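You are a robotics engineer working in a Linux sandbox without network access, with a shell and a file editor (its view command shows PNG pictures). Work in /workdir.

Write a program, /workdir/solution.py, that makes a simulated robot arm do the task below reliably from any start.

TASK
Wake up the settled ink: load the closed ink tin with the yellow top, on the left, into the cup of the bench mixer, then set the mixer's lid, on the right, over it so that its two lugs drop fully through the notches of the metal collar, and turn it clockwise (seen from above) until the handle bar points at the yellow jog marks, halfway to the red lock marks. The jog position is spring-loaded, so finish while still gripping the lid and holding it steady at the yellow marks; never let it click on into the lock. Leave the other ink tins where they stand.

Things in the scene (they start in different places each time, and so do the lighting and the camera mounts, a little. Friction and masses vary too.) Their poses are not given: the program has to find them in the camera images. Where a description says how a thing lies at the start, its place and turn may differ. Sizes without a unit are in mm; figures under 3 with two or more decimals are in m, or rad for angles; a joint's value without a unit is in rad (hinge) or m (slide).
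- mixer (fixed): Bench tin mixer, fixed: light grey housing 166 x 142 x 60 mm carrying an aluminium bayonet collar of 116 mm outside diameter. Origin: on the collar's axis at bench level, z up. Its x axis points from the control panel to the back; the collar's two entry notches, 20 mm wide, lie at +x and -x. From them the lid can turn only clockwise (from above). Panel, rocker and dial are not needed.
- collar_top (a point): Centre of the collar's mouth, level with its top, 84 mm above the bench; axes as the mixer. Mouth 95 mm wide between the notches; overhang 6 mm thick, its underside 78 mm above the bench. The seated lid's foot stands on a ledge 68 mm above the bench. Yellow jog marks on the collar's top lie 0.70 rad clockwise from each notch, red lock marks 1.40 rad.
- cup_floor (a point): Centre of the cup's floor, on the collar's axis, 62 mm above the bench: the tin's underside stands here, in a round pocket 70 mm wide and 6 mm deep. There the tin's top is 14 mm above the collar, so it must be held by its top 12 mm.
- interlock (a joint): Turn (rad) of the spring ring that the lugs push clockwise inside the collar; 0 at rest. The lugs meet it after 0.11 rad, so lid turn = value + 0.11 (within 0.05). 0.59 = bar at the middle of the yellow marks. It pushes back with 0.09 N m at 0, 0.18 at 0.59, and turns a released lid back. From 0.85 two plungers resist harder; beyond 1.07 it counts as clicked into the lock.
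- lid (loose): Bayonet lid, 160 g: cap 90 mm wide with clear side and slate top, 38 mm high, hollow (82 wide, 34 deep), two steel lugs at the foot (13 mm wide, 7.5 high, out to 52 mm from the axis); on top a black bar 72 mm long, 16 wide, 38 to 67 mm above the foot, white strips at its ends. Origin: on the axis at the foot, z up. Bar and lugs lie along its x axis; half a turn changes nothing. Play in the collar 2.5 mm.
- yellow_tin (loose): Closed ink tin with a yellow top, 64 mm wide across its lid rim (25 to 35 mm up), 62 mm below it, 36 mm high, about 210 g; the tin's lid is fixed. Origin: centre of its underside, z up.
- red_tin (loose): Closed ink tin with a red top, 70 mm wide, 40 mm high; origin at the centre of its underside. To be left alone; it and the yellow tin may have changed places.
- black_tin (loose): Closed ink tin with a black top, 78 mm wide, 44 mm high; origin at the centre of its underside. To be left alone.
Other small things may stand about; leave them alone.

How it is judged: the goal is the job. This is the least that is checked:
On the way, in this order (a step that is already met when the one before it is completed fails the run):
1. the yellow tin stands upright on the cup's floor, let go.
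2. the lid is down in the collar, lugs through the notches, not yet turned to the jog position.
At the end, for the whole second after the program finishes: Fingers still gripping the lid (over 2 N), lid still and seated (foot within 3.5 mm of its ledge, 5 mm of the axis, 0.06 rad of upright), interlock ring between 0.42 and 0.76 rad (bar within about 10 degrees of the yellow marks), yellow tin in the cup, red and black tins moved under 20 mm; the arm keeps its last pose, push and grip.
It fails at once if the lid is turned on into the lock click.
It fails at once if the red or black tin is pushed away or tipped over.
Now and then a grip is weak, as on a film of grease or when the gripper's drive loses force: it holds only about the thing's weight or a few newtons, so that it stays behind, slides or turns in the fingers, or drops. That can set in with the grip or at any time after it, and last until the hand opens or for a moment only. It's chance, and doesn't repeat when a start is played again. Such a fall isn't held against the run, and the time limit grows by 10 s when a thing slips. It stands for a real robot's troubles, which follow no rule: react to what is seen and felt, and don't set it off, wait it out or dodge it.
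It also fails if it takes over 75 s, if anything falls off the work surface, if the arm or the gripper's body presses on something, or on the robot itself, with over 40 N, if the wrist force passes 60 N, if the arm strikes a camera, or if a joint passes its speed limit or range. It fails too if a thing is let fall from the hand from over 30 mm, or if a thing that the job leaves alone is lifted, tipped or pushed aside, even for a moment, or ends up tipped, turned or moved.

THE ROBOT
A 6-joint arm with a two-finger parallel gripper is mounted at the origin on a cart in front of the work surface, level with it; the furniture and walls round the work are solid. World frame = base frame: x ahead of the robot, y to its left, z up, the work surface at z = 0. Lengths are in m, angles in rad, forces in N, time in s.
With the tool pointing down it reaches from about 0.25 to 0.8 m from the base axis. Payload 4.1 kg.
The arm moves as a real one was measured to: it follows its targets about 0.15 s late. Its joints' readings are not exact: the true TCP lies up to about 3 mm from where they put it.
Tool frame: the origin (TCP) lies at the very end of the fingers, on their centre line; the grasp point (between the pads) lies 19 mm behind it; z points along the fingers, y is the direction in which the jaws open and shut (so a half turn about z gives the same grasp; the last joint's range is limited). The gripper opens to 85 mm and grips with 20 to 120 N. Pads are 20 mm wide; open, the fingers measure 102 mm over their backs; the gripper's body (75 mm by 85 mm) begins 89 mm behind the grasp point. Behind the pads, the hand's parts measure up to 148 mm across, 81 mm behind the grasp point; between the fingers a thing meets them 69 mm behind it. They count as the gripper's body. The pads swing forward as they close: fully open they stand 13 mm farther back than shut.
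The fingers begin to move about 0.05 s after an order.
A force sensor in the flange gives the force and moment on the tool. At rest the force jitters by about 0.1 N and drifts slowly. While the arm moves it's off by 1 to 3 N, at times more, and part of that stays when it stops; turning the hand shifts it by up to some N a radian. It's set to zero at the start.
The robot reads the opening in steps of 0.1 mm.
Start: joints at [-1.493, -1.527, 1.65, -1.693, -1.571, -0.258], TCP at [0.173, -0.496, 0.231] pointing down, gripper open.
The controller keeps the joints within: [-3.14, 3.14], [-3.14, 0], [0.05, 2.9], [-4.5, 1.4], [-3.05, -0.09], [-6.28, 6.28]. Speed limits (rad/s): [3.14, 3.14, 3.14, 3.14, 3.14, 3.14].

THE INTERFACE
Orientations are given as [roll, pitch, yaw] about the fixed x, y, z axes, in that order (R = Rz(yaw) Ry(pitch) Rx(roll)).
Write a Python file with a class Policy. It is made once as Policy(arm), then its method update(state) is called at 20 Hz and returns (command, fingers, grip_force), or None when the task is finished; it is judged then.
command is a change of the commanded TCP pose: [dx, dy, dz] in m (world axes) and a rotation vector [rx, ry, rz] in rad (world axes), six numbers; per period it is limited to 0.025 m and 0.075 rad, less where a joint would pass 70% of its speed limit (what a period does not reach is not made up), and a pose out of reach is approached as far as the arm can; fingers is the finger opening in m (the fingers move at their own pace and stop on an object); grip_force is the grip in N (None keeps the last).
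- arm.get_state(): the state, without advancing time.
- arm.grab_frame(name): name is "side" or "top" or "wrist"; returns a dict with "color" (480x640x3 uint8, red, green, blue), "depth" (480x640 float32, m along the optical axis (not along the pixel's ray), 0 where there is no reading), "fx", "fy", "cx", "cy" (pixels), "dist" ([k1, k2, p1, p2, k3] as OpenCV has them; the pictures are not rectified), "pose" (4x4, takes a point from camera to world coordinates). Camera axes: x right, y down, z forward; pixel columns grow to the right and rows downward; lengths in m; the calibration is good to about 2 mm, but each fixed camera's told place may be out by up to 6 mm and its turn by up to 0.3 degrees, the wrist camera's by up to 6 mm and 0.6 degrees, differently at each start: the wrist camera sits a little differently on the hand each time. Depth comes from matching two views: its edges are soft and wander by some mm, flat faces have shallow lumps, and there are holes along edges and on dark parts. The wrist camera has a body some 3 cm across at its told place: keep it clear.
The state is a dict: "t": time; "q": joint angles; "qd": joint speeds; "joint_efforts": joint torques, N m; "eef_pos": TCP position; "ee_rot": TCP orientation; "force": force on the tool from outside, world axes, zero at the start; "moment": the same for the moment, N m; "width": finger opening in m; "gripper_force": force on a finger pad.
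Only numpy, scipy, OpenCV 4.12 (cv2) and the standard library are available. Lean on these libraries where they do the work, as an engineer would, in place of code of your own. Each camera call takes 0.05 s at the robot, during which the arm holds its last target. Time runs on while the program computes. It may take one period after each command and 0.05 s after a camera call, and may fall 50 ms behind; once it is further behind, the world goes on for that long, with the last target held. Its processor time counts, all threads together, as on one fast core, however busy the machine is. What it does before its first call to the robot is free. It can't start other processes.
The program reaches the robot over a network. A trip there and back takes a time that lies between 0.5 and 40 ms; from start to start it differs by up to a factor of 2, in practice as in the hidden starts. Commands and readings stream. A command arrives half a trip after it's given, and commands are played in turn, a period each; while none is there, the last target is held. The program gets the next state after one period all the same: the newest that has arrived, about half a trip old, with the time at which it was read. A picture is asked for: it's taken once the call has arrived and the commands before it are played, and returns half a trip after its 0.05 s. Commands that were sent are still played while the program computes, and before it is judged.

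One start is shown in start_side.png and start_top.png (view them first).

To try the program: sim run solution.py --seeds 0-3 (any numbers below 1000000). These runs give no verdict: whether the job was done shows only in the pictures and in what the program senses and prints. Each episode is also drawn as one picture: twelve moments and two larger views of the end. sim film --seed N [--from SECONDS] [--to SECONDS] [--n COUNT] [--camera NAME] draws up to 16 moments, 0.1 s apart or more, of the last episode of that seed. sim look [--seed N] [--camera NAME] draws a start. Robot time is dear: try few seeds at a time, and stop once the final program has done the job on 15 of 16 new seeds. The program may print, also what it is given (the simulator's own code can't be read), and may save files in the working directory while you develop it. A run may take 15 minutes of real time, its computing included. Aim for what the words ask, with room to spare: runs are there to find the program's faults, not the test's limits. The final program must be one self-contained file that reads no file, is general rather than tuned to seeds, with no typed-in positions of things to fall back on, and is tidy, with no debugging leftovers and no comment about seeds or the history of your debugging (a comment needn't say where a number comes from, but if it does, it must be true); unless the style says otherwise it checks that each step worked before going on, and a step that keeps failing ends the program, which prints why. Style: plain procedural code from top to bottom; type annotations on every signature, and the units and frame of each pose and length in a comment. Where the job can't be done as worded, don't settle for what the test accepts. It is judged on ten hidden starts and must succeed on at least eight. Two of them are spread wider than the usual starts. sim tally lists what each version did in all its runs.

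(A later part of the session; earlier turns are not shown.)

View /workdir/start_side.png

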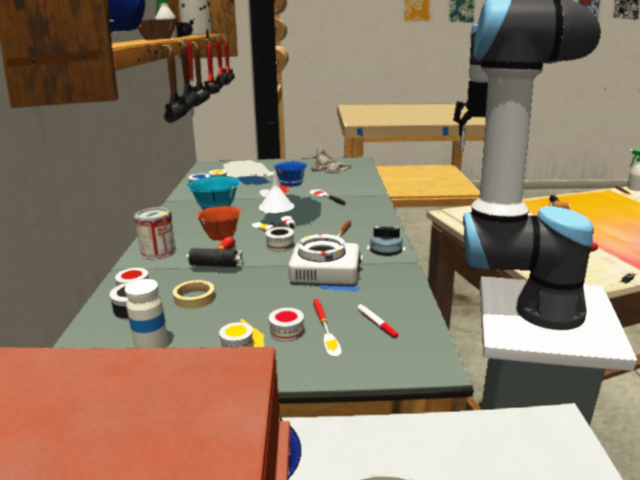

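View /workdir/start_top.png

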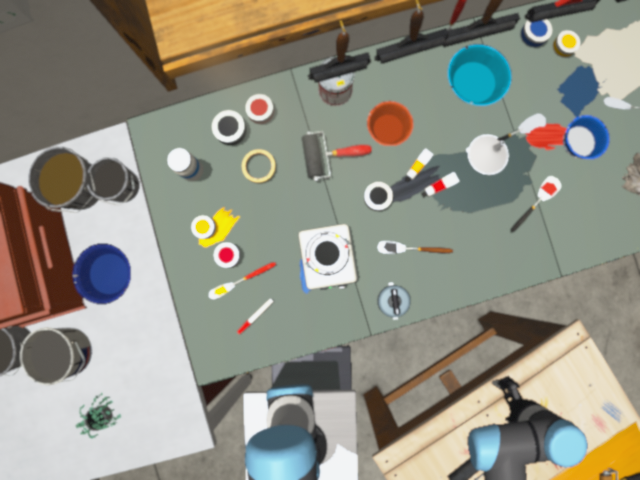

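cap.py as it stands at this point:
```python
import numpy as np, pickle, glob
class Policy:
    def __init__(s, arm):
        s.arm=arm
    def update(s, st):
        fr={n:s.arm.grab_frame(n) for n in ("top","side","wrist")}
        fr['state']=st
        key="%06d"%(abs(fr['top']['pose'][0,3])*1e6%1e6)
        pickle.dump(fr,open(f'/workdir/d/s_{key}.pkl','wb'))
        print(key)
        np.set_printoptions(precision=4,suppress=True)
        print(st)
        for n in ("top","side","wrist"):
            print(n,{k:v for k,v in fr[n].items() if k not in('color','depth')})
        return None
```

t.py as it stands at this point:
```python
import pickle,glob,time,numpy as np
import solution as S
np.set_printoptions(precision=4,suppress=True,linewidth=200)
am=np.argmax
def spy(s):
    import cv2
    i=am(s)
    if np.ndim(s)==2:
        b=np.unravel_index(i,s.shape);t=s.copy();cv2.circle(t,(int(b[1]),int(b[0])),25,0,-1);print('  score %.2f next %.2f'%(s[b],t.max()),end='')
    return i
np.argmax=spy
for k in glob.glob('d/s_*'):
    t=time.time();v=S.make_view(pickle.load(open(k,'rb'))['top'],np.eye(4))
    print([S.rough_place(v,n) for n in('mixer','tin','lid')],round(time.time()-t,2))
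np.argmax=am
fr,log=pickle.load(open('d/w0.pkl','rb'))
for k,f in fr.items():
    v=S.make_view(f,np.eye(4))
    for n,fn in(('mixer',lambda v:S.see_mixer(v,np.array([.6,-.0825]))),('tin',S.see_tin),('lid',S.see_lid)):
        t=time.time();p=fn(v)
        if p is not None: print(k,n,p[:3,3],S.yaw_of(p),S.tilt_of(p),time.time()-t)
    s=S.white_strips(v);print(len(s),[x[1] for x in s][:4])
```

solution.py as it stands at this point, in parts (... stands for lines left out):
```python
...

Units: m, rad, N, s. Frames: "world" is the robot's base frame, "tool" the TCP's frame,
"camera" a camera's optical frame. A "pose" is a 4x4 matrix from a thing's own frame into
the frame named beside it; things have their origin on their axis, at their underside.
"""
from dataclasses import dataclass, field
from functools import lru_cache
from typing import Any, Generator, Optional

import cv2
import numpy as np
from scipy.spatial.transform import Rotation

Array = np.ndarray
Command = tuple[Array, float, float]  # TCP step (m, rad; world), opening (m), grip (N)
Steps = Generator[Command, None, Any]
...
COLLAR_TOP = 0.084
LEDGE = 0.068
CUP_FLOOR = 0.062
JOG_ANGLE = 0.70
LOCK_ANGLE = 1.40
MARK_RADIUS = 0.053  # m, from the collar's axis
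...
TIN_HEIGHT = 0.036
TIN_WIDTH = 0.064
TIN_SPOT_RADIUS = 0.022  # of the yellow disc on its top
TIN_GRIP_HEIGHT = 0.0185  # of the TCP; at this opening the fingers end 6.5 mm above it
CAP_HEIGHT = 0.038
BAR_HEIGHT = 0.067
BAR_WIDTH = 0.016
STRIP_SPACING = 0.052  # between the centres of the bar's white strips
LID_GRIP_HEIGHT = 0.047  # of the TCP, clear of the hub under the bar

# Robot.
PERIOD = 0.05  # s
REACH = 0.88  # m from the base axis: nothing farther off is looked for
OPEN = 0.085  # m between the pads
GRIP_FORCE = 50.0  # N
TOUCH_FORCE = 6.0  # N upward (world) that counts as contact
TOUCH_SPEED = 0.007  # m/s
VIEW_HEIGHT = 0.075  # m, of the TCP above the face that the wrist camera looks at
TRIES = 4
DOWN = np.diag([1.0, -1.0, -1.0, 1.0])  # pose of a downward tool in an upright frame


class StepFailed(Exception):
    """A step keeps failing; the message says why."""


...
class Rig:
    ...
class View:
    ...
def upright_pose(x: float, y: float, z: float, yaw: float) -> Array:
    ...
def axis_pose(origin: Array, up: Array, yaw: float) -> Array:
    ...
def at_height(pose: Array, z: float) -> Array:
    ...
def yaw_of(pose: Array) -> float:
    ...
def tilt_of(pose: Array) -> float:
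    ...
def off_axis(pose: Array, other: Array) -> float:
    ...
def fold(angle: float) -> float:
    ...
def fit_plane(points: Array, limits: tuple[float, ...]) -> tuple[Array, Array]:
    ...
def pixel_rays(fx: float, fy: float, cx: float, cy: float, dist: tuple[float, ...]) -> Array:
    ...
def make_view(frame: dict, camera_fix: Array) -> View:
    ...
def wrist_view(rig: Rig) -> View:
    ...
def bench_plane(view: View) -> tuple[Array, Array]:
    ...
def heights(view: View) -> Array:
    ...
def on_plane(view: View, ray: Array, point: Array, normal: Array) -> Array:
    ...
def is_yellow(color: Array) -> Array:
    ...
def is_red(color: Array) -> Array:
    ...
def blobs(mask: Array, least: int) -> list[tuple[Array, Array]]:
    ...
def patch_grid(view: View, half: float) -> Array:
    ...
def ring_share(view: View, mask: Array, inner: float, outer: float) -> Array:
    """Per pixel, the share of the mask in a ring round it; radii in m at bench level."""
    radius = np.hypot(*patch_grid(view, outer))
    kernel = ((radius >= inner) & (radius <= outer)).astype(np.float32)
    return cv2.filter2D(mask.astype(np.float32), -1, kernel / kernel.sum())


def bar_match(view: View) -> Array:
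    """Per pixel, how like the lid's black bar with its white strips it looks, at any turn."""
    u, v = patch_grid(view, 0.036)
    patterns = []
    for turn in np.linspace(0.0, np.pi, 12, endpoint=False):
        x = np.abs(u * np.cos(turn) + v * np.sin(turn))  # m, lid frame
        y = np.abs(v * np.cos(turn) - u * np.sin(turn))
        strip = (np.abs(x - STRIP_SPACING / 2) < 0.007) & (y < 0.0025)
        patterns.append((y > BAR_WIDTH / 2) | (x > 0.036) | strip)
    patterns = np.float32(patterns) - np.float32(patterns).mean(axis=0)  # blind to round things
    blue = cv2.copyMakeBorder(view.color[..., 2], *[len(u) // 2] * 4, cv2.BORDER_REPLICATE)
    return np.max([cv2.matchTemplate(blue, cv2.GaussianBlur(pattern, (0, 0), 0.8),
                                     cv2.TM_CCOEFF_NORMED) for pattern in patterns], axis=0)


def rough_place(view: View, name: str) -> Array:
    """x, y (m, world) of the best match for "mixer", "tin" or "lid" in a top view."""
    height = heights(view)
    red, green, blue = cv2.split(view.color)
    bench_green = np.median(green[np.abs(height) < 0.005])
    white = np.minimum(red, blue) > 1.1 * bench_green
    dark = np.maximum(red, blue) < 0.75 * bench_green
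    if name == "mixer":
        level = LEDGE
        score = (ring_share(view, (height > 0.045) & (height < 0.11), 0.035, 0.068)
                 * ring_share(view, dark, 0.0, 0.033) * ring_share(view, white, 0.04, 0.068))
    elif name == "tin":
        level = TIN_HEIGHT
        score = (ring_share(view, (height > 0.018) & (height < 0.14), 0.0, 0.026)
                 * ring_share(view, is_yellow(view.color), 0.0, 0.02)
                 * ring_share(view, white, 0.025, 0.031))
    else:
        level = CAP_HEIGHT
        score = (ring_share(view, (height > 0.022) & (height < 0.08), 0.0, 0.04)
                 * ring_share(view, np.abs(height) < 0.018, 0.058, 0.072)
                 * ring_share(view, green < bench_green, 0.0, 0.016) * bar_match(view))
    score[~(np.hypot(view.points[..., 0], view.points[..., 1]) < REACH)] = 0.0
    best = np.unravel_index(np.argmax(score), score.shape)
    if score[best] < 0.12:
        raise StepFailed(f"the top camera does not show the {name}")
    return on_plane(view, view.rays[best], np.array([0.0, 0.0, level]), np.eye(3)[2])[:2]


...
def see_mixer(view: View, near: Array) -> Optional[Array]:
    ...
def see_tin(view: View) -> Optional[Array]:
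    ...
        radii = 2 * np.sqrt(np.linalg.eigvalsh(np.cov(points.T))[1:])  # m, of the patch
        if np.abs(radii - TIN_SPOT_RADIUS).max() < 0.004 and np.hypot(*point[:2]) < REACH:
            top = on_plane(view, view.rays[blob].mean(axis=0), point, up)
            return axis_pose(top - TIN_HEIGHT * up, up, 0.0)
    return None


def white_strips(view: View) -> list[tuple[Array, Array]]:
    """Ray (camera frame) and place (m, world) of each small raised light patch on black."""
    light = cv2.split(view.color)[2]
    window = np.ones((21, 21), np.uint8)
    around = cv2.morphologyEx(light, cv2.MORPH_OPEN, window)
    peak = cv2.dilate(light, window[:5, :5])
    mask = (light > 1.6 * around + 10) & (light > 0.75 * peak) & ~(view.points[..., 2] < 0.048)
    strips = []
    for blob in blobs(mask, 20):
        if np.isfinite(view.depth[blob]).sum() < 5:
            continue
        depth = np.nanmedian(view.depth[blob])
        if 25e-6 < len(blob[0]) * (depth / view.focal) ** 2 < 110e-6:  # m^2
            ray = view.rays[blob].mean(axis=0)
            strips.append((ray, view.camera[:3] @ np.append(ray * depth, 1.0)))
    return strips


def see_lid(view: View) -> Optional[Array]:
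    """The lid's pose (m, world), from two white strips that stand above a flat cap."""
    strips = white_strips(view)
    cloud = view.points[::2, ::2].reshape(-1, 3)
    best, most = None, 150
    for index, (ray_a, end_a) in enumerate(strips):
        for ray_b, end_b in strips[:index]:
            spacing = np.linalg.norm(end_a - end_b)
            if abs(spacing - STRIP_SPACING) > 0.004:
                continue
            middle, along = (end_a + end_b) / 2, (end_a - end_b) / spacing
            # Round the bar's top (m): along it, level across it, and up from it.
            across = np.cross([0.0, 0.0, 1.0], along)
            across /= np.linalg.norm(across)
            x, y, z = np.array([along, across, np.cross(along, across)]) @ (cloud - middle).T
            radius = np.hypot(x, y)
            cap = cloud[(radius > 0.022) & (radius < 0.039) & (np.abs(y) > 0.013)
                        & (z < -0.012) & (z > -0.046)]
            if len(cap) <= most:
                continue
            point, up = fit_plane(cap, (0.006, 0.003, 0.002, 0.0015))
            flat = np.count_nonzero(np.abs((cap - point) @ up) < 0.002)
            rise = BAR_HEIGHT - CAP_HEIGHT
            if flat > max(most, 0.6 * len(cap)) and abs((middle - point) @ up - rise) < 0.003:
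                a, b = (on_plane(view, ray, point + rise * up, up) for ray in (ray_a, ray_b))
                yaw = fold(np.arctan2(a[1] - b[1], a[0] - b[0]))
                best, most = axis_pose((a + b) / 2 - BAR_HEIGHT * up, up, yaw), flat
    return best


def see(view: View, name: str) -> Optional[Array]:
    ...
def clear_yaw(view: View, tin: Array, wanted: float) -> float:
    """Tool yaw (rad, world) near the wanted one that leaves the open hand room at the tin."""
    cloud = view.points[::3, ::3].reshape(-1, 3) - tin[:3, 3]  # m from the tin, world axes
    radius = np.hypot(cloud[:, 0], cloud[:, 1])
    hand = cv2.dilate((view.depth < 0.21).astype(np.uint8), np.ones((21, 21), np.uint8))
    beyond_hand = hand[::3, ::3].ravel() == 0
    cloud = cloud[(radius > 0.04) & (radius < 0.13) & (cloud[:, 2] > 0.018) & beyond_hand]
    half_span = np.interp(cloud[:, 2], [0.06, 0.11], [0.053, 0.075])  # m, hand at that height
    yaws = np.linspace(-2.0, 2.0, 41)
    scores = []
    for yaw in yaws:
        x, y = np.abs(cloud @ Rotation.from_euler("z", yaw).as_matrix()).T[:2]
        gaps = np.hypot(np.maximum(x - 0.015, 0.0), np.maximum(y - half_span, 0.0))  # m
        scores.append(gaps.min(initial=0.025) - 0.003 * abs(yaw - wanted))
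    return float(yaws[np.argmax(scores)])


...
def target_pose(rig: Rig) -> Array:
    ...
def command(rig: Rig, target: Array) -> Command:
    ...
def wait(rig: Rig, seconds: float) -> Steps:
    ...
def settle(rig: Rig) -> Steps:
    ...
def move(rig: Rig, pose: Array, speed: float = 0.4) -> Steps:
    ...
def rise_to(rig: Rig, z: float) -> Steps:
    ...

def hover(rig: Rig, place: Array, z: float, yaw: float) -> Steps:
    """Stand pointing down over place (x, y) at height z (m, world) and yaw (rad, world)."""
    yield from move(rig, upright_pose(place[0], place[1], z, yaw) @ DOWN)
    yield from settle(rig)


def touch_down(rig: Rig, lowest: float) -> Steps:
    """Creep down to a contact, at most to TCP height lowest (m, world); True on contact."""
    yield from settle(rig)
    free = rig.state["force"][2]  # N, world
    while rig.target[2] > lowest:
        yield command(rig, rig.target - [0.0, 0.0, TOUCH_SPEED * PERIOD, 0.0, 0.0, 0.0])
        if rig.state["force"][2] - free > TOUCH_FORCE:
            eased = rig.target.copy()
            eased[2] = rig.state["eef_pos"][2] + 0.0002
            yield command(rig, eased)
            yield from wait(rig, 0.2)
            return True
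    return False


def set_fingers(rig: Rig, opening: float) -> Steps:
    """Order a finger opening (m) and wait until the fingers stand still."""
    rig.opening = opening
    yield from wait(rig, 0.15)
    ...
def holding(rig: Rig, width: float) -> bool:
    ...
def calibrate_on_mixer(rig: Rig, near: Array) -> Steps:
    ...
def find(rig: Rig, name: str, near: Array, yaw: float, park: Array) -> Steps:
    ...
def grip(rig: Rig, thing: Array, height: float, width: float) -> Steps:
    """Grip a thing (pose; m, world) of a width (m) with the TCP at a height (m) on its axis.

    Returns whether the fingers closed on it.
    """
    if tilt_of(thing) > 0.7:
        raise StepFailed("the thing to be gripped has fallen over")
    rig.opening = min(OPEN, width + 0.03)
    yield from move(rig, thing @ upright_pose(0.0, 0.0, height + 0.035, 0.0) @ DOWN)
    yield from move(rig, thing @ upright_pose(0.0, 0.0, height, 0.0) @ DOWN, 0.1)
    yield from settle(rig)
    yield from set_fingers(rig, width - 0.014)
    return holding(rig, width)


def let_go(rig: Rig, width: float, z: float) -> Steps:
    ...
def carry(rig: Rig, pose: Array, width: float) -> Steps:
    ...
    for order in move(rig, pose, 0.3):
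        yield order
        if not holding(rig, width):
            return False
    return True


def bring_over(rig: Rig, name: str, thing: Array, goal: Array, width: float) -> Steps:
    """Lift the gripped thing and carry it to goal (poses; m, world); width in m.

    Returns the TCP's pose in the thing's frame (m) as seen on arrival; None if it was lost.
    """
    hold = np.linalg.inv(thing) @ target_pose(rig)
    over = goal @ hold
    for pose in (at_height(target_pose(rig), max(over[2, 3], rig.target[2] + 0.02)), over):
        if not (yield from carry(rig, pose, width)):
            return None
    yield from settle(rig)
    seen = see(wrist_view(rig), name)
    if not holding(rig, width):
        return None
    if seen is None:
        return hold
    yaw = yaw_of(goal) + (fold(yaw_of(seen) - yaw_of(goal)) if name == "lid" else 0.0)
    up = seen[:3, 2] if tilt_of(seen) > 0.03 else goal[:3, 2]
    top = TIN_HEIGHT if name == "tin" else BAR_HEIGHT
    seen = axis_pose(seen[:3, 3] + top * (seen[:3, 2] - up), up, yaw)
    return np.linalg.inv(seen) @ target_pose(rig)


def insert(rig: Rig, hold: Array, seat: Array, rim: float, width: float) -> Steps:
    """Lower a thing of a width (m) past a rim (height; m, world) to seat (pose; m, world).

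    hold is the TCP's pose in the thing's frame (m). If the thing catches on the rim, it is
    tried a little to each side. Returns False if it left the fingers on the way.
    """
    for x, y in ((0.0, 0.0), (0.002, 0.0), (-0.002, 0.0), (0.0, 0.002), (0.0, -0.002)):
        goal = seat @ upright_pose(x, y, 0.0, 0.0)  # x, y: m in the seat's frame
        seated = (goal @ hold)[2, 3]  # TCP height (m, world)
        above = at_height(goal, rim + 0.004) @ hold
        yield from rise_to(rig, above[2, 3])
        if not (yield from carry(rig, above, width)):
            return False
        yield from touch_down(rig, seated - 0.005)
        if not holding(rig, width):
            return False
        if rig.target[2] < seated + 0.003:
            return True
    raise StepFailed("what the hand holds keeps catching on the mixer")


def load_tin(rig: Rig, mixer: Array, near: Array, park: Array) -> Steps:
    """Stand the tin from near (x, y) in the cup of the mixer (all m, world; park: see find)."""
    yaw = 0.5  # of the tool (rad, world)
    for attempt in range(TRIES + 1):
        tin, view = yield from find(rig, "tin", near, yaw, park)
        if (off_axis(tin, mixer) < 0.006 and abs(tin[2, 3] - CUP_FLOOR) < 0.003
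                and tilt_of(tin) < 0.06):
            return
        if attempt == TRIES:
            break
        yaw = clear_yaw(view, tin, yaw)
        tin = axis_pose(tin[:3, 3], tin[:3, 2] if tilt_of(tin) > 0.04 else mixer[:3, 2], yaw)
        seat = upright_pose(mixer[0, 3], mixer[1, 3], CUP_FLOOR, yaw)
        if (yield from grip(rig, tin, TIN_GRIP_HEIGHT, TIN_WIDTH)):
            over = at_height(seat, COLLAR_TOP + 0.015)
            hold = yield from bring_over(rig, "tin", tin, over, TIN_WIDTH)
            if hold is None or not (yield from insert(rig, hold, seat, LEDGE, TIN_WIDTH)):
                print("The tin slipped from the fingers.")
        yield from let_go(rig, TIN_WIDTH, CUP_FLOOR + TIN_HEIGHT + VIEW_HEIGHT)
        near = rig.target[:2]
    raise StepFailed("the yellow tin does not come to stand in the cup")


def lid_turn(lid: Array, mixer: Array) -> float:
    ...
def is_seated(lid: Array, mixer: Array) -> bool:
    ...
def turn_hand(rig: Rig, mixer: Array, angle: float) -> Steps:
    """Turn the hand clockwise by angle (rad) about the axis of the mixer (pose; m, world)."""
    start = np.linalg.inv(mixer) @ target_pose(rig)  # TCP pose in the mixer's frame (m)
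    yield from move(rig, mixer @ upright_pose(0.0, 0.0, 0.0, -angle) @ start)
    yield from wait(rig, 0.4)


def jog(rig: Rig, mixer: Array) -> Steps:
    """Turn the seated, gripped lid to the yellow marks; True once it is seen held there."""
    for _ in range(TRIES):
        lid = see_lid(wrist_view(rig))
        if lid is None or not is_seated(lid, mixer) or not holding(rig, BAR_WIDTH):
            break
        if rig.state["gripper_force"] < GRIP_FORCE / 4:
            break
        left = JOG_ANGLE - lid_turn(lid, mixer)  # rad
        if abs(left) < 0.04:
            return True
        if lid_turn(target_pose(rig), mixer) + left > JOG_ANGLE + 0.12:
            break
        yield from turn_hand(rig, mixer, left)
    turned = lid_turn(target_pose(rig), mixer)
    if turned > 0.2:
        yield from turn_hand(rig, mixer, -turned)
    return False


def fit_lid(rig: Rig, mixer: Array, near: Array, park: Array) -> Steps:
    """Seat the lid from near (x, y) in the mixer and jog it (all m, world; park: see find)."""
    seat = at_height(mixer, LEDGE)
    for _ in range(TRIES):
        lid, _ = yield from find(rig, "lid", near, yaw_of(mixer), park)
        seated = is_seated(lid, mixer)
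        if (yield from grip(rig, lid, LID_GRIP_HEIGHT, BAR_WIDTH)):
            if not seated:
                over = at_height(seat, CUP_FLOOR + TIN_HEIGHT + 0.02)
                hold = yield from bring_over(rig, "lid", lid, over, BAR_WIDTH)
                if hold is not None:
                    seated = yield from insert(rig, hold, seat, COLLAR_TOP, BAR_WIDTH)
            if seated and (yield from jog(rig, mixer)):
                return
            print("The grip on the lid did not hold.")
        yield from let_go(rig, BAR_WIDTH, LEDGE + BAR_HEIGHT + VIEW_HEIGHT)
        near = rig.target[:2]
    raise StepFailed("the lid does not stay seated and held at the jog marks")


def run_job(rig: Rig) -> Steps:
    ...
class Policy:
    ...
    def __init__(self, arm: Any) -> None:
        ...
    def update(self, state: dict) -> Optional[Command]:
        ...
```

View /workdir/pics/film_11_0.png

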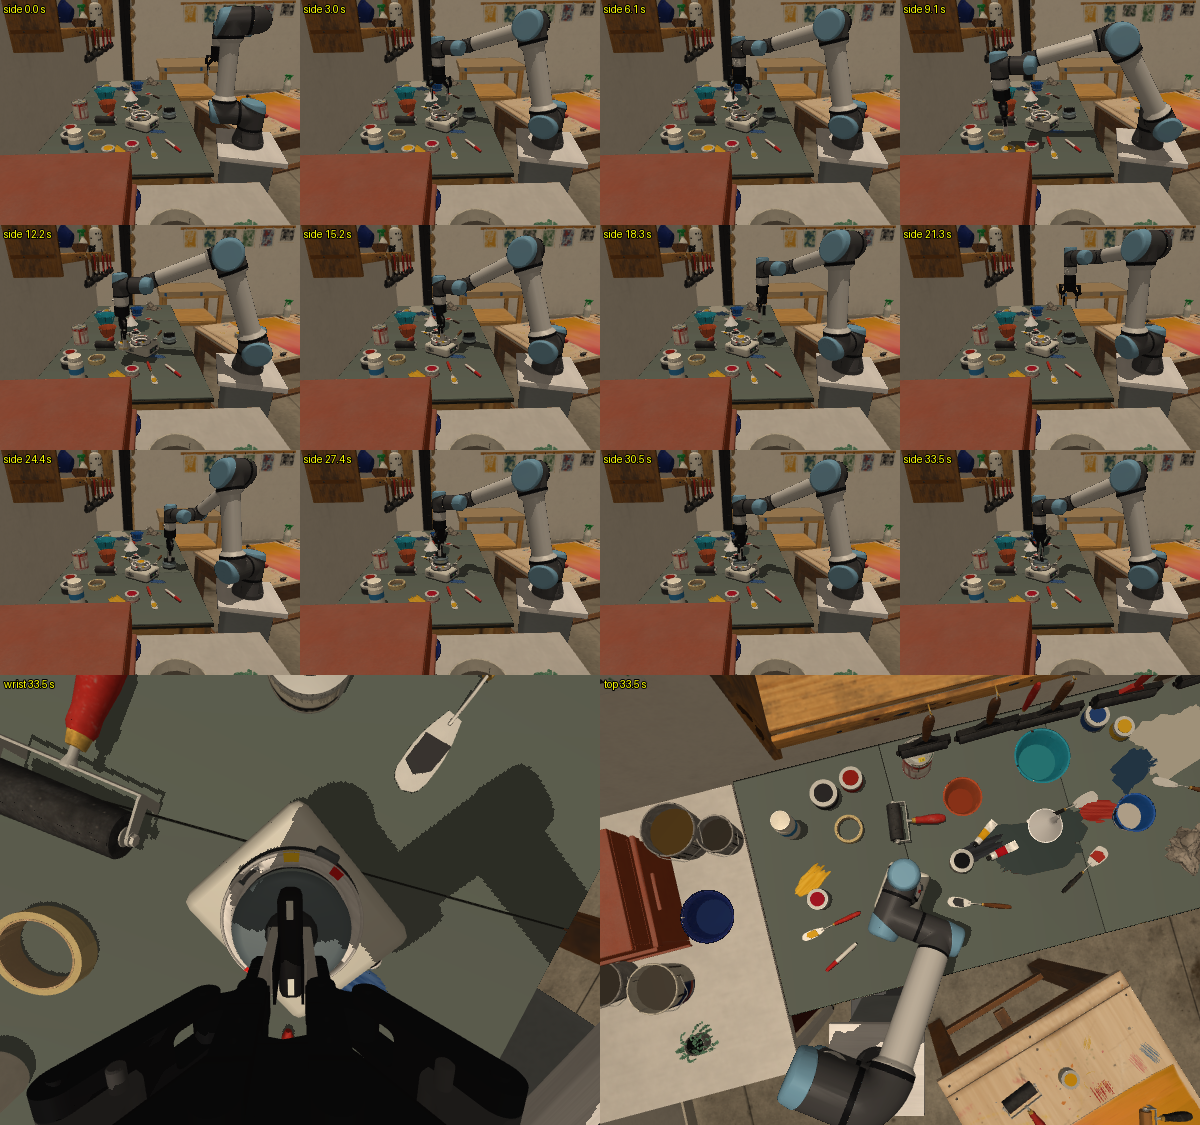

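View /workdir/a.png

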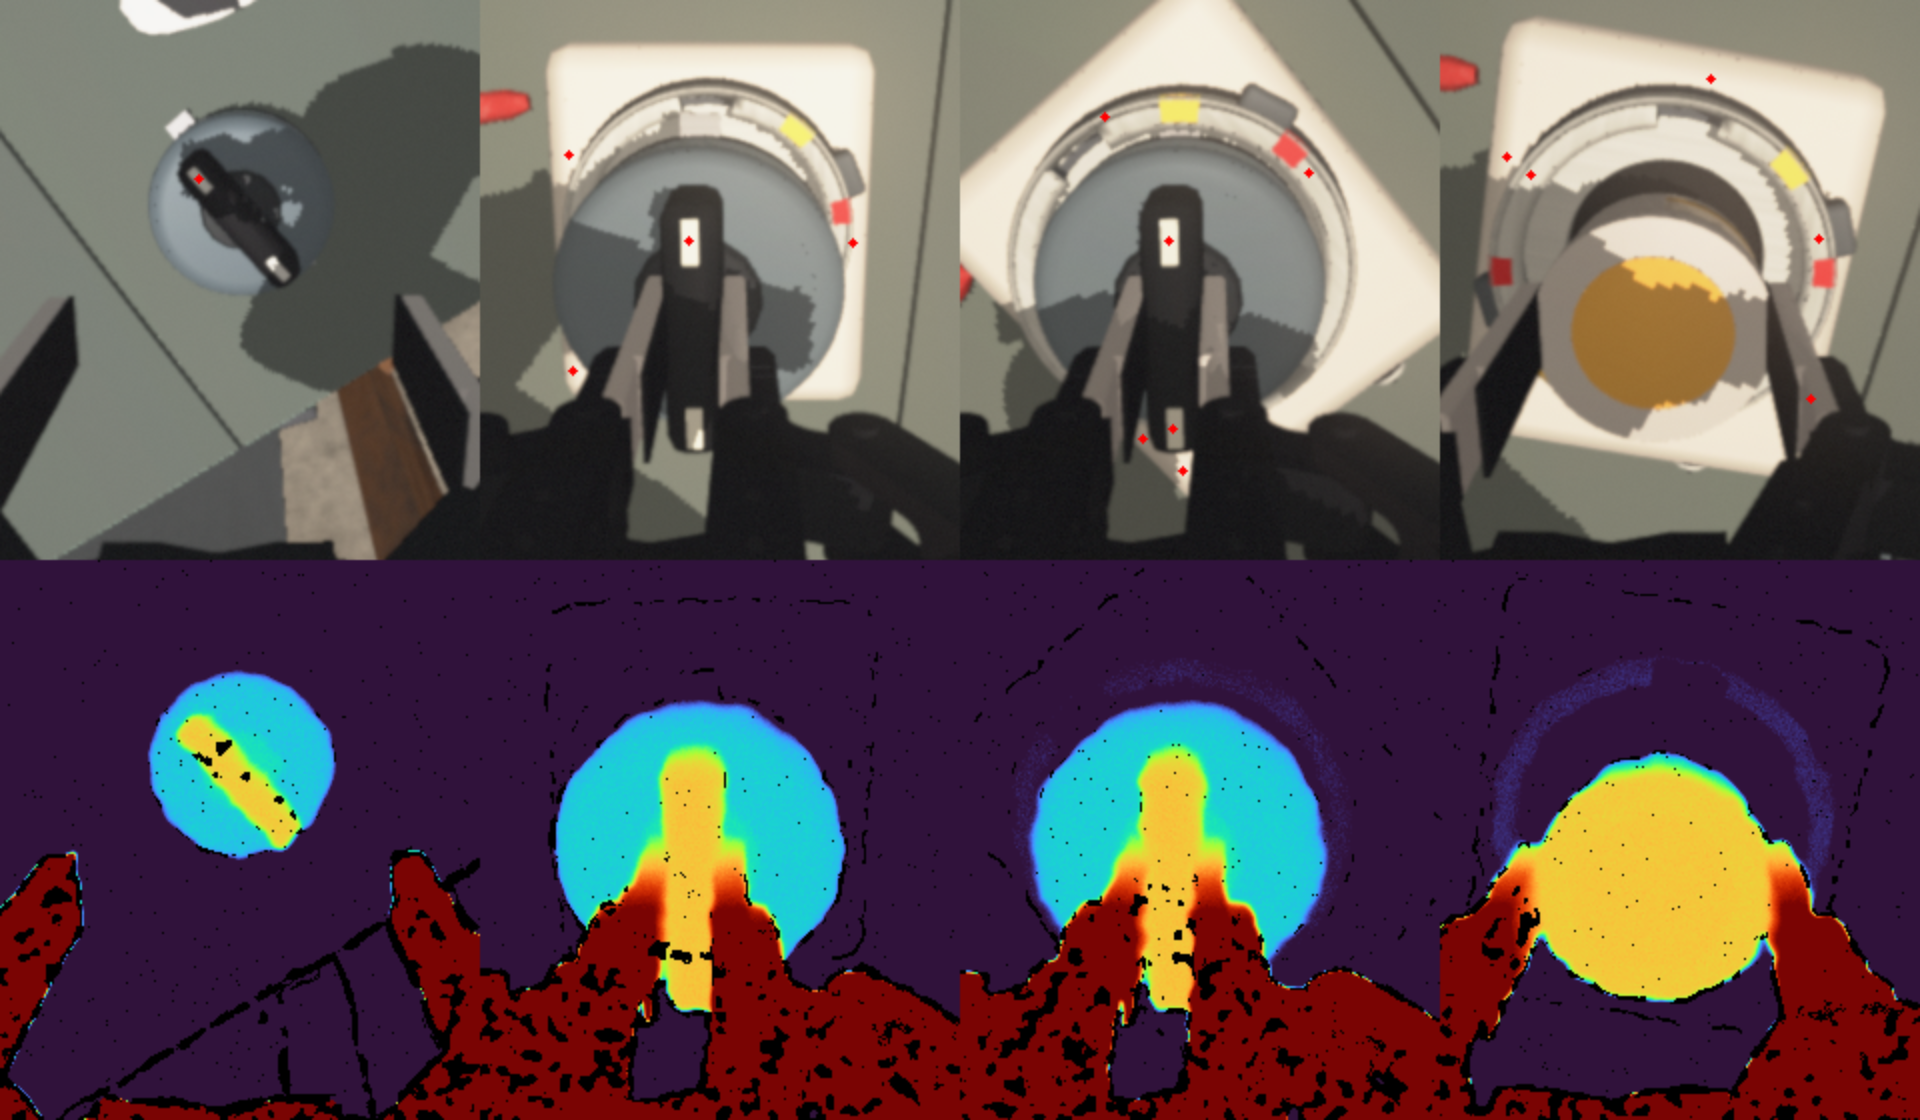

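```bash
cd /workdir; sed -i '/^        print(st)/,/^            print(n,/d' cap.py; sim run cap.py --seeds 6-19 | grep -c ran; cat > t4.py <<'E'
import pickle,glob,cv2,numpy as np
import solution as S
np.set_printoptions(precision=2,suppress=True,linewidth=200)
ims=[]
for k in sorted(glob.glob('d/s_*')):
    view=S.make_view(pickle.load(open(k,'rb'))['top'],np.eye(4));h=S.heights(view)
    u,v=S.patch_grid(view,.034);P=[]
    for turn in np.linspace(0,np.pi,16,endpoint=False):
        x=abs(u*np.cos(turn)+v*np.sin(turn));y=abs(v*np.cos(turn)-u*np.sin(turn))
        P.append(np.select([(abs(x-.026)<.007)&(y<.0025),(y<.008)&(x<.038),np.hypot(x,y)<.019],[1.5,0,.45],1))
    P=np.float32(P);b=cv2.copyMakeBorder(view.color[...,2],*[len(u)//2]*4,cv2.BORDER_REPLICATE)
    M=np.array([cv2.matchTemplate(b,cv2.GaussianBlur(p,(0,0),.9),cv2.TM_CCOEFF_NORMED) for p in P])
    g=S.ring_share(view,(h>.022)&(h<.08),0,.04)*S.ring_share(view,abs(h)<.018,.058,.072)*(np.hypot(view.points[...,0],view.points[...,1])<.88)
    o=[]
    for s in (g*M.max(0),g*M.max(0)*(M.max(0)-M.mean(0)),g*M.max(0)*M.mean(0).clip(0)*(M.max(0)-M.mean(0))*5):
        i=np.unravel_index(s.argmax(),s.shape);t=s.copy();cv2.circle(t,(int(i[1]),int(i[0])),25,0,-1);o+=[s[i],t.max()]
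    print(np.array(o),i)
    im=view.color[...,::-1].astype('u1').copy();cv2.circle(im,(int(i[1]),int(i[0])),22,(0,0,255),2);ims.append(im[100:360,100:480])
cv2.imwrite('a.png',np.vstack([np.hstack(ims[i:i+5]) for i in range(0,20,5)]))
E
python3 t4.py
```

View /workdir/a.png

```text
14
[0.89 0.67 0.17 0.09 0.61 0.22] (np.int64(271), np.int64(407))
[0.75 0.66 0.16 0.08 0.51 0.22] (np.int64(282), np.int64(440))
[0.85 0.63 0.19 0.07 0.65 0.18] (np.int64(284), np.int64(361))
[0.87 0.63 0.17 0.08 0.6  0.19] (np.int64(284), np.int64(392))
[0.83 0.63 0.14 0.09 0.48 0.24] (np.int64(272), np.int64(381))
[0.74 0.67 0.19 0.07 0.59 0.2 ] (np.int64(288), np.int64(424))
[0.81 0.63 0.13 0.07 0.44 0.15] (np.int64(305), np.int64(367))
[0.91 0.64 0.23 0.07 0.77 0.2 ] (np.int64(294), np.int64(373))
[0.9  0.64 0.19 0.07 0.62 0.18] (np.int64(296), np.int64(374))
[0.88 0.66 0.22 0.07 0.73 0.18] (np.int64(276), np.int64(384))
[0.89 0.61 0.21 0.05 0.69 0.14] (np.int64(284), np.int64(387))
[0.79 0.66 0.12 0.07 0.38 0.19] (np.int64(283), np.int64(363))
[0.71 0.64 0.17 0.09 0.51 0.25] (np.int64(282), np.int64(423))
[0.83 0.56 0.17 0.07 0.53 0.15] (np.int64(272), np.int64(391))
[0.91 0.62 0.2  0.08 0.69 0.18] (np.int64(286), np.int64(366))
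[0.88 0.65 0.18 0.08 0.62 0.21] (np.int64(284), np.int64(387))
[0.87 0.62 0.2  0.08 0.65 0.21] (np.int64(290), np.int64(385))
[0.88 0.59 0.2  0.07 0.66 0.18] (np.int64(283), np.int64(377))
[0.87 0.67 0.23 0.07 0.75 0.18] (np.int64(269), np.int64(384))
[0.92 0.64 0.21 0.07 0.75 0.19] (np.int64(288), np.int64(373))
```

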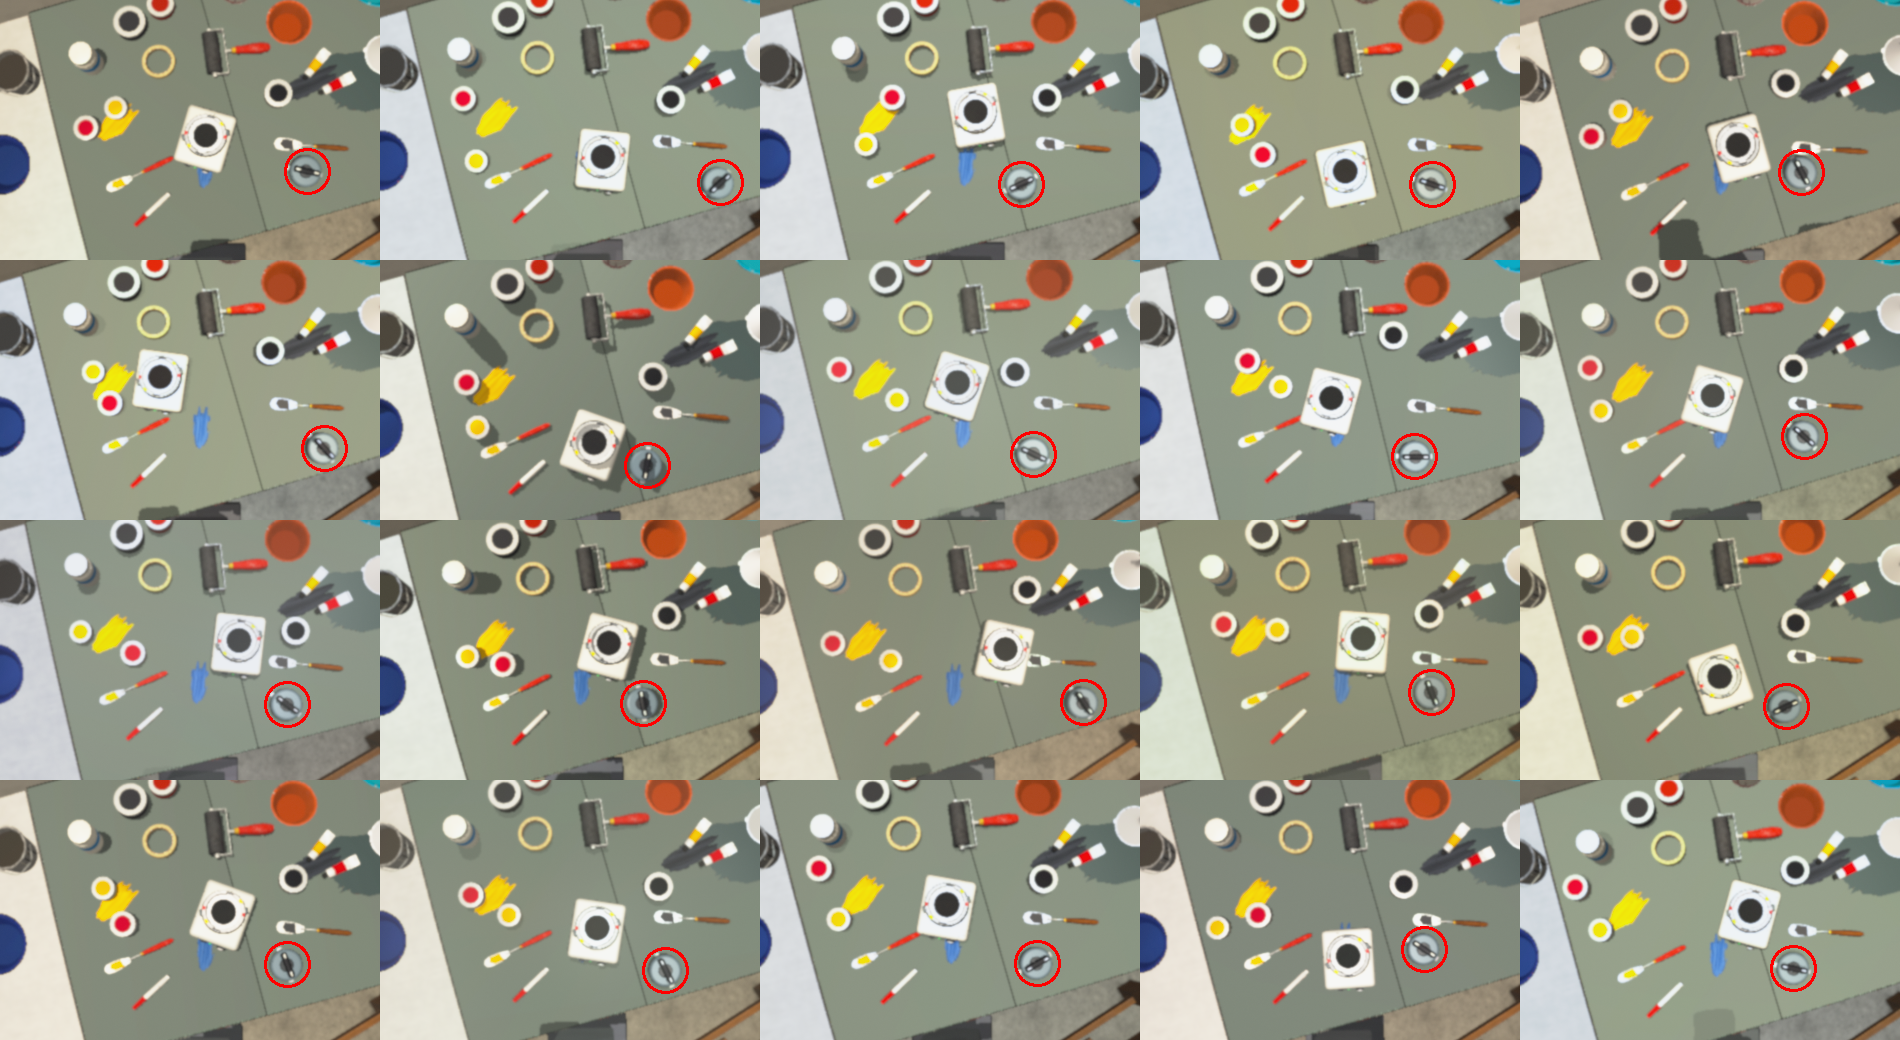

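```bash
cd /workdir; python3 - <<'E'
s=open('solution.py').read()
def rep(a,b):
    global s
    assert a in s,a
    s=s.replace(a,b)
def fn(name,new):
    global s
    i=s.index(f'def {name}(');j=s.index('\n\n\n',i)
    s=s[:i]+new.strip('\n')+s[j:]
fn('bar_match','''
def bar_match(view: View) -> Array:
    """Per pixel, how like the lid's hub, bar and white strips it looks (0 to about 1)."""
    u, v = patch_grid(view, 0.034)
    blue = cv2.copyMakeBorder(view.color[..., 2], *[len(u) // 2] * 4, cv2.BORDER_REPLICATE)
    matches = []
    for turn in np.linspace(0.0, np.pi, 16, endpoint=False):
        x = np.abs(u * np.cos(turn) + v * np.sin(turn))  # x, y: m, lid frame
        y = np.abs(v * np.cos(turn) - u * np.sin(turn))
        strip = (np.abs(x - STRIP_SPACING / 2) < STRIP_LENGTH / 2) & (y < STRIP_WIDTH / 2)
        bar, hub = (x < 0.038) & (y < BAR_WIDTH / 2), np.hypot(x, y) < 0.019
        pattern = np.select([strip, bar, hub], [1.5, 0.0, 0.45], 1.0).astype(np.float32)
        matches.append(cv2.matchTemplate(blue, cv2.GaussianBlur(pattern, (0, 0), 0.9),
                                         cv2.TM_CCOEFF_NORMED))
    best, mean = np.max(matches, axis=0), np.mean(matches, axis=0)
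    return 5 * best * mean.clip(0.0) * (best - mean)  # a round tin matches alike at every turn
''')
rep('''                 * ring_share(view, np.abs(height) < 0.018, 0.058, 0.072)
                 * ring_share(view, green < bench_green, 0.0, 0.016) * bar_match(view))''','''                 * ring_share(view, np.abs(height) < 0.018, 0.058, 0.072) * bar_match(view))''')
rep("< 0.75 * bench_green","< 0.9 * bench_green")
rep("LID_GRIP_HEIGHT =","STRIP_LENGTH = 0.0135\nSTRIP_WIDTH = 0.005\nLID_GRIP_HEIGHT =")
fn('white_strips','''
def white_strips(view: View) -> list[tuple[Array, Array]]:
    """Ray (camera frame) and place (m, world) of each raised light patch shaped like a strip.

    Shadows can cross a strip, so each is cut out at the brightness that fits its size best.
    """
    light = np.where(view.points[..., 2] < 0.048, 0.0, view.color[..., 1])
    patches = []
    for level in (60, 80, 100, 125, 155, 190):
        for blob in blobs(light > level, 25):
            if len(blob[0]) > 700 or np.isfinite(view.depth[blob]).sum() < 5:
                continue
            rays, depth = view.rays[blob], np.nanmedian(view.depth[blob])
            spread = np.abs(np.linalg.eigvalsh(np.cov(rays[:, :2].T)))
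            misfit = np.abs(depth * np.sqrt(12 * spread) - [STRIP_WIDTH, STRIP_LENGTH]).sum()  # m
            if misfit < 0.004:
                patches.append((misfit, rays.mean(axis=0), depth))
    strips = []
    for _, ray, depth in sorted(patches, key=itemgetter(0)):
        place = view.camera[:3] @ np.append(ray * depth, 1.0)
        if all(np.linalg.norm(place - other) > 0.006 for _, other in strips):
            strips.append((ray, place))
    return strips
''')
rep("from typing","from operator import itemgetter\nfrom typing")
rep("view.points[::3, ::3].reshape(-1, 3) - tin[:3, 3]  # m from the tin, world axes","(view.points[::3, ::3].reshape(-1, 3) - tin[:3, 3]) @ tin[:3, :3]  # m, tin frame")
fn('touch_down','''
def touch_down(rig: Rig, lowest: float) -> Steps:
    """Creep down until what is held touches or is lost, at most to TCP height lowest (m, world)."""
    yield from settle(rig)
    free = rig.state["force"][2]  # N, world
    while rig.target[2] > lowest and holding(rig):
        yield command(rig, rig.target - [0.0, 0.0, TOUCH_SPEED * PERIOD, 0.0, 0.0, 0.0])
        if rig.state["force"][2] - free > TOUCH_FORCE:
            eased = rig.target.copy()
            eased[2] = rig.state["eef_pos"][2] + 0.0002
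            yield command(rig, eased)
            break
    yield from wait(rig, 0.2)
''')
fn('holding','''
def holding(rig: Rig) -> bool:
    """Whether something keeps the fingers from closing as ordered."""
    return rig.state["width"] > rig.opening + 0.004


def holding_firmly(rig: Rig, width: float) -> bool:
    """Whether the fingers squeeze hard and squarely on a thing of this width (m)."""
    return (holding(rig) and rig.state["width"] < width + 0.002
            and rig.state["gripper_force"] > GRIP_FORCE / 4)
''')
rep("    return holding(rig, width)\n","    return holding_firmly(rig, width)\n")
fn('carry','''
def carry(rig: Rig, pose: Array, speed: float) -> Steps:
    """Take what is held to a TCP pose (m, world) at a speed (m/s); stop once it is lost."""
    if holding(rig):
        for order in move(rig, pose, speed):
            yield order
            if not holding(rig):
                return
''')
fn('bring_over','''
def see_hold(rig: Rig, name: str, hold: Array) -> Array:
    """The TCP's pose in the held thing's frame (m) as seen now; hold, the last known, if hidden."""
    seen = see(wrist_view(rig), name)
    if seen is None:
        return hold
    yaw = yaw_of(target_pose(rig) @ np.linalg.inv(hold))
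    if name == "lid":
        yaw += fold(yaw_of(seen) - yaw)
    up = seen[:3, 2] if tilt_of(seen) > 0.03 else UP
    top = TIN_HEIGHT if name == "tin" else BAR_HEIGHT
    thing = axis_pose(seen[:3, 3] + top * (seen[:3, 2] - up), up, yaw)  # m, world
    return np.linalg.inv(thing) @ target_pose(rig)
''')
fn('insert','''
def put_in(rig: Rig, name: str, thing: Array, seat: Array, clear: float) -> Steps:
    """Take the gripped thing to its seat (poses; m, world), by way of height clear (m, world).

    If it catches on a rim, it is tried a little to each side. Returns False if it was lost.
    """
    hold = np.linalg.inv(thing) @ target_pose(rig)  # TCP pose in the thing's frame (m)
    yield from carry(rig, at_height(thing, max(clear, thing[2, 3] + 0.03)) @ hold, 0.3)
    for x, y in ((0.0, 0.0), (0.0, 0.0), (0.002, 0.0), (-0.002, 0.0), (0.0, 0.002), (0.0, -0.002)):
        goal = seat @ upright_pose(x, y, 0.0, 0.0)  # m, world; x, y: m in the seat's frame
        yield from carry(rig, at_height(goal, clear) @ hold, 0.3)
        yield from settle(rig)
        hold = see_hold(rig, name, hold)
        yield from wait(rig, 0.1)
        yield from carry(rig, at_height(goal, clear) @ hold, 0.1)
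        yield from carry(rig, at_height(goal, seat[2, 3] + 0.02) @ hold, 0.05)
        yield from touch_down(rig, (goal @ hold)[2, 3] - 0.004)
        hold = see_hold(rig, name, hold)
        if not holding(rig):
            return False
        if (target_pose(rig) @ np.linalg.inv(hold))[2, 3] < seat[2, 3] + 0.0025:
            return True
    raise StepFailed(f"the {name} keeps catching on the mixer")
''')
rep('''        if (yield from grip(rig, tin, TIN_GRIP_HEIGHT, TIN_WIDTH)):
            over = at_height(seat, COLLAR_TOP + 0.015)
            hold = yield from bring_over(rig, "tin", tin, over, TIN_WIDTH)
            if hold is None or not (yield from insert(rig, hold, seat, LEDGE, TIN_WIDTH)):
                print("The tin slipped from the fingers.")
''','''        held = yield from grip(rig, tin, TIN_GRIP_HEIGHT, TIN_WIDTH)
        if held:
            held = yield from put_in(rig, "tin", tin, seat, COLLAR_TOP + 0.018)
        if not held:
            print("The grip on the tin did not hold.")
''')
rep('''        seated = is_seated(lid, mixer)
        if (yield from grip(rig, lid, LID_GRIP_HEIGHT, BAR_WIDTH)):
            if not seated:
                over = at_height(seat, CUP_FLOOR + TIN_HEIGHT + 0.02)
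                hold = yield from bring_over(rig, "lid", lid, over, BAR_WIDTH)
                if hold is not None:
                    seated = yield from insert(rig, hold, seat, COLLAR_TOP, BAR_WIDTH)
            if seated and (yield from jog(rig, mixer)):
                return
            print("The grip on the lid did not hold.")
''','''        held = yield from grip(rig, lid, LID_GRIP_HEIGHT, BAR_WIDTH)
        if held and not is_seated(lid, mixer):
            held = yield from put_in(rig, "lid", lid, seat, CUP_FLOOR + TIN_HEIGHT + 0.022)
        if held and (yield from jog(rig, mixer)):
            return
        print("The grip on the lid did not hold.")
''')
fn('jog','''
def jog(rig: Rig, mixer: Array) -> Steps:
    """Turn the gripped lid in the mixer (pose; m, world) to the marks; True once held there.

    Otherwise the hand turns back to the notches, so that the spring is slack for a new grip.
    """
    hold = upright_pose(0.0, 0.0, LID_GRIP_HEIGHT, 0.0) @ DOWN  # TCP pose in the lid's frame (m)
    for _ in range(TRIES):
        hold = see_hold(rig, "lid", hold)
        yield from wait(rig, PERIOD)
        lid = target_pose(rig) @ np.linalg.inv(hold)  # m, world
        deep = hold[2, 3] < BAR_HEIGHT - 0.01
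        if not (is_seated(lid, mixer) and deep and holding_firmly(rig, BAR_WIDTH)):
            break
        left = JOG_ANGLE - lid_turn(lid, mixer)  # rad
        if abs(left) < 0.04:
            return True
        if lid_turn(target_pose(rig), mixer) + left > JOG_ANGLE + 0.12:
            break
        yield from turn_hand(rig, mixer, left)
    turned = lid_turn(target_pose(rig), mixer)
    if turned > 0.2:
        yield from turn_hand(rig, mixer, -turned)
    return False
''')
rep("DOWN = np.diag","UP = np.array([0.0, 0.0, 1.0])  # world\nDOWN = np.diag")
rep("else mixer[:3, 2], yaw)","else UP, yaw)")
rep("np.array([0.0, 0.0, level]), np.eye(3)[2])","level * UP, UP)")
rep("TOUCH_SPEED = 0.007","TOUCH_SPEED = 0.008")
open('solution.py','w').write(s)
E
sed -i 's/bring_over/put_in/' tail.py
python3 t.py | cut -c1-90; cat > t5.py <<'E'
import pickle,glob,time,numpy as np
import solution as S
np.set_printoptions(precision=4,suppress=True,linewidth=200)
for k in glob.glob('d/r_*'):
    for n,t,f in pickle.load(open(k,'rb'))[0][1:]:
        v=S.make_view(f,np.eye(4));t0=time.time();p=S.see_lid(v)
        print(round(t,1),None if p is None else (p[:3,3],round(S.yaw_of(p),3)),round(time.time()-t0,3),len(S.white_strips(v)))
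E
python3 t5.py
```

```text
  score 0.91 next 0.26  score 1.00 next 0.05  score 0.68 next 0.14[array([ 0.6107, -0.1487
  score 0.93 next 0.25  score 1.00 next 0.06  score 0.60 next 0.19[array([ 0.4832, -0.0547
  score 0.91 next 0.24  score 0.99 next 0.09  score 0.51 next 0.25[array([ 0.5851, -0.1781
  score 0.82 next 0.26  score 0.99 next 0.12  score 0.36 next 0.20[array([ 0.6086, -0.111 
  score 0.91 next 0.26  score 0.99 next 0.11  score 0.48 next 0.24[array([ 0.5647, -0.0771
  score 0.86 next 0.23  score 0.99 next 0.13  score 0.69 next 0.18[array([ 0.4993, -0.0371
  score 0.93 next 0.25  score 1.00 next 0.09  score 0.66 next 0.18[array([ 0.5959, -0.0193
  score 0.89 next 0.24  score 0.98 next 0.08  score 0.75 next 0.19[array([ 0.6051, -0.1248
  score 0.93 next 0.26  score 1.00 next 0.08  score 0.75 next 0.18[array([ 0.583, -0.01 ])
  score 0.95 next 0.25  score 1.00 next 0.09  score 0.74 next 0.19[array([ 0.4588, -0.054 
  score 0.87 next 0.25  score 0.98 next 0.07  score 0.77 next 0.20[array([ 0.6087, -0.0177
  score 0.85 next 0.26  score 1.00 next 0.06  score 0.59 next 0.20[array([0.6339, 0.0751])
  score 0.88 next 0.25  score 1.00 next 0.12  score 0.53 next 0.15[array([ 0.6034, -0.0896
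  score 0.89 next 0.24  score 1.00 next 0.12  score 0.44 next 0.15[array([ 0.4644, -0.0674
  score 0.87 next 0.25  score 1.00 next 0.08  score 0.66 next 0.19[array([ 0.6463, -0.0566
  score 0.93 next 0.25  score 1.00 next 0.11  score 0.61 next 0.21[array([ 0.5993, -0.0825
  score 0.91 next 0.25  score 1.00 next 0.08  score 0.59 next 0.22[array([ 0.5792, -0.0324
  score 0.95 next 0.25  score 1.00 next 0.08  score 0.65 next 0.21[array([ 0.532 , -0.0716
  score 0.96 next 0.25  score 1.00 next 0.06  score 0.65 next 0.19[array([ 0.5669, -0.0119
  score 0.89 next 0.25  score 1.00 next 0.10  score 0.52 next 0.22[array([ 0.508 , -0.0953
lid lid [ 0.4511 -0.2559  0.0038] 0.3809509711780637 0.005783650665005426 0.01181578636169
3 [array([ 0.4748, -0.2461,  0.0709]), array([ 0.4266, -0.2655,  0.0707]), array([ 0.4011,
m0 mixer [ 0.5944 -0.0788  0.    ] -0.32594317613364954 0.0 0.007632017135620117
m0 lid [ 0.4533 -0.2572  0.003 ] 0.3785462746324008 0.007218749927869274 0.010918378829956
6 [array([ 0.429 , -0.2663,  0.0702]), array([ 0.4772, -0.2471,  0.0705]), array([ 0.7597,
m1 mixer [ 0.5915 -0.0825  0.    ] -0.3251582939661055 0.0 0.008090496063232422
0 []
m2 mixer [ 0.5951 -0.0856  0.    ] -0.3259248689552443 0.0 0.007861137390136719
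3 [array([ 0.5802, -0.0944,  0.2388]), array([ 0.6443, -0.1488,  0.0622]), array([ 0.5924,
t0 tin [0.6617 0.2538 0.0043] -2.157511925155105e-05 0.011803833266399938 0.00221705436706
3 [array([0.5859, 0.2199, 0.0557]), array([0.7518, 0.1428, 0.0681]), array([0.5766, 0.1537
t1 tin [0.662  0.2544 0.0042] -3.156943090967e-05 0.008115803643877612 0.00219106674194335
0 []
2.8 None 0.012 2
6.7 None 0.009 4
8.4 None 0.008 2
12.7 None 0.008 3
16.7 None 0.008 2
18.0 (array([ 0.4122, -0.2172,  0.0015]), -1.145) 0.012 5
23.8 (array([ 0.4986, -0.0385,  0.1194]), 0.335) 0.01 5
27.8 (array([ 0.4987, -0.0387,  0.07  ]), 0.335) 0.01 4
29.1 (array([ 0.5024, -0.0362,  0.07  ]), -0.363) 0.011 3
2.9 (array([ 0.4535, -0.257 ,  0.003 ]), 0.377) 0.012 4
6.8 None 0.009 3
8.6 None 0.011 7
13.4 None 0.008 1
17.4 None 0.008 3
18.9 (array([ 0.4478, -0.2579,  0.0039]), 0.378) 0.013 6
21.1 (array([ 0.4481, -0.2627,  0.004 ]), 0.378) 0.012 2
22.0 (array([ 0.4494, -0.2626,  0.0039]), 0.377) 0.012 5
26.6 (array([ 0.5925, -0.0821,  0.1215]), -0.322) 0.012 9
30.8 (array([ 0.5914, -0.0814,  0.0719]), -0.327) 0.011 5
32.1 (array([ 0.5928, -0.0795,  0.0719]), -1.022) 0.015 10
```

```bash
cd /workdir; python3 - <<'E'
s=open('solution.py').read()
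a='''    if seen is None:
        return hold
    yaw = yaw_of(target_pose(rig) @ np.linalg.inv(hold))
'''
assert a in s
s=s.replace(a,'''    expected = target_pose(rig) @ np.linalg.inv(hold)  # the thing's pose (m, world)
    if seen is None or np.linalg.norm(seen[:3, 3] - expected[:3, 3]) > 0.035:
        return hold
    yaw = yaw_of(expected)
''')
open('solution.py','w').write(s)
E
cat solution.py tail.py > dbg.py; sim run dbg.py --seeds 2-11 > o.txt; grep -E "^seed.*(ran|fail)|peaks|Done|Stopped|did not|None \|.*xx|see_.*None|Error|^    [0-9]{6}" o.txt; grep -c touch_down o.txt
```

```text
seed 2: ran (32.66 s, 0.2 s of it while the program computed)
  peaks (forces smoothed over 0.04 s; joint_speed as a share of its limit): {'wrist_N': 15.01, 'joint_speed': 0.53}
    Done: the tin is in the cup and the lid is held at the jog marks.
    465903
seed 3: ran (32.09 s, 0.2 s of it while the program computed)
  peaks (forces smoothed over 0.04 s; joint_speed as a share of its limit): {'wrist_N': 18.48, 'joint_speed': 0.59}
    Done: the tin is in the cup and the lid is held at the jog marks.
    481153
seed 4: ran (43.19 s, 0.23 s of it while the program computed)
  peaks (forces smoothed over 0.04 s; joint_speed as a share of its limit): {'wrist_N': 14.27, 'joint_speed': 0.55}
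    25.6 see_lid: None | tcp [ 0.4565 -0.2362  0.167 ] 1.285 w 0.0020 g 0 F [ 6.   1.7 -0.1] Mz 0.07
    26.0 see_lid: None | tcp [ 0.4566 -0.2362  0.167 ] 1.285 w 0.0020 g 0 F [ 5.9  1.8 -0.2] Mz 0.07
    The grip on the lid did not hold.
    Done: the tin is in the cup and the lid is held at the jog marks.
    481821
seed 5: ran (34.94 s, 0.21 s of it while the program computed)
  peaks (forces smoothed over 0.04 s; joint_speed as a share of its limit): {'wrist_N': 13.63, 'joint_speed': 0.53}
    Done: the tin is in the cup and the lid is held at the jog marks.
    456240
seed 6: ran (33.3 s, 0.17 s of it while the program computed)
  peaks (forces smoothed over 0.04 s; joint_speed as a share of its limit): {'wrist_N': 12.5, 'joint_speed': 0.58}
    Done: the tin is in the cup and the lid is held at the jog marks.
    464020
seed 7: ran (37.22 s, 0.17 s of it while the program computed)
  peaks (forces smoothed over 0.04 s; joint_speed as a share of its limit): {'wrist_N': 14.72, 'joint_speed': 0.62}
    The grip on the tin did not hold.
    Done: the tin is in the cup and the lid is held at the jog marks.
    480951
seed 8: ran (36.6 s, 0.2 s of it while the program computed)
  peaks (forces smoothed over 0.04 s; joint_speed as a share of its limit): {'wrist_N': 14.06, 'joint_speed': 0.63}
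    The grip on the tin did not hold.
    Done: the tin is in the cup and the lid is held at the jog marks.
    455112
seed 9: ran (33.71 s, 0.17 s of it while the program computed)
  peaks (forces smoothed over 0.04 s; joint_speed as a share of its limit): {'wrist_N': 16.98, 'joint_speed': 0.6}
    Done: the tin is in the cup and the lid is held at the jog marks.
    453841
seed 10: ran (32.34 s, 0.17 s of it while the program computed)
  peaks (forces smoothed over 0.04 s; joint_speed as a share of its limit): {'wrist_N': 17.72, 'joint_speed': 0.6}
    Done: the tin is in the cup and the lid is held at the jog marks.
    468852
seed 11: ran (31.18 s, 0.17 s of it while the program computed)
  peaks (forces smoothed over 0.04 s; joint_speed as a share of its limit): {'wrist_N': 20.4, 'joint_speed': 0.65}
    Done: the tin is in the cup and the lid is held at the jog marks.
    457158
23
```

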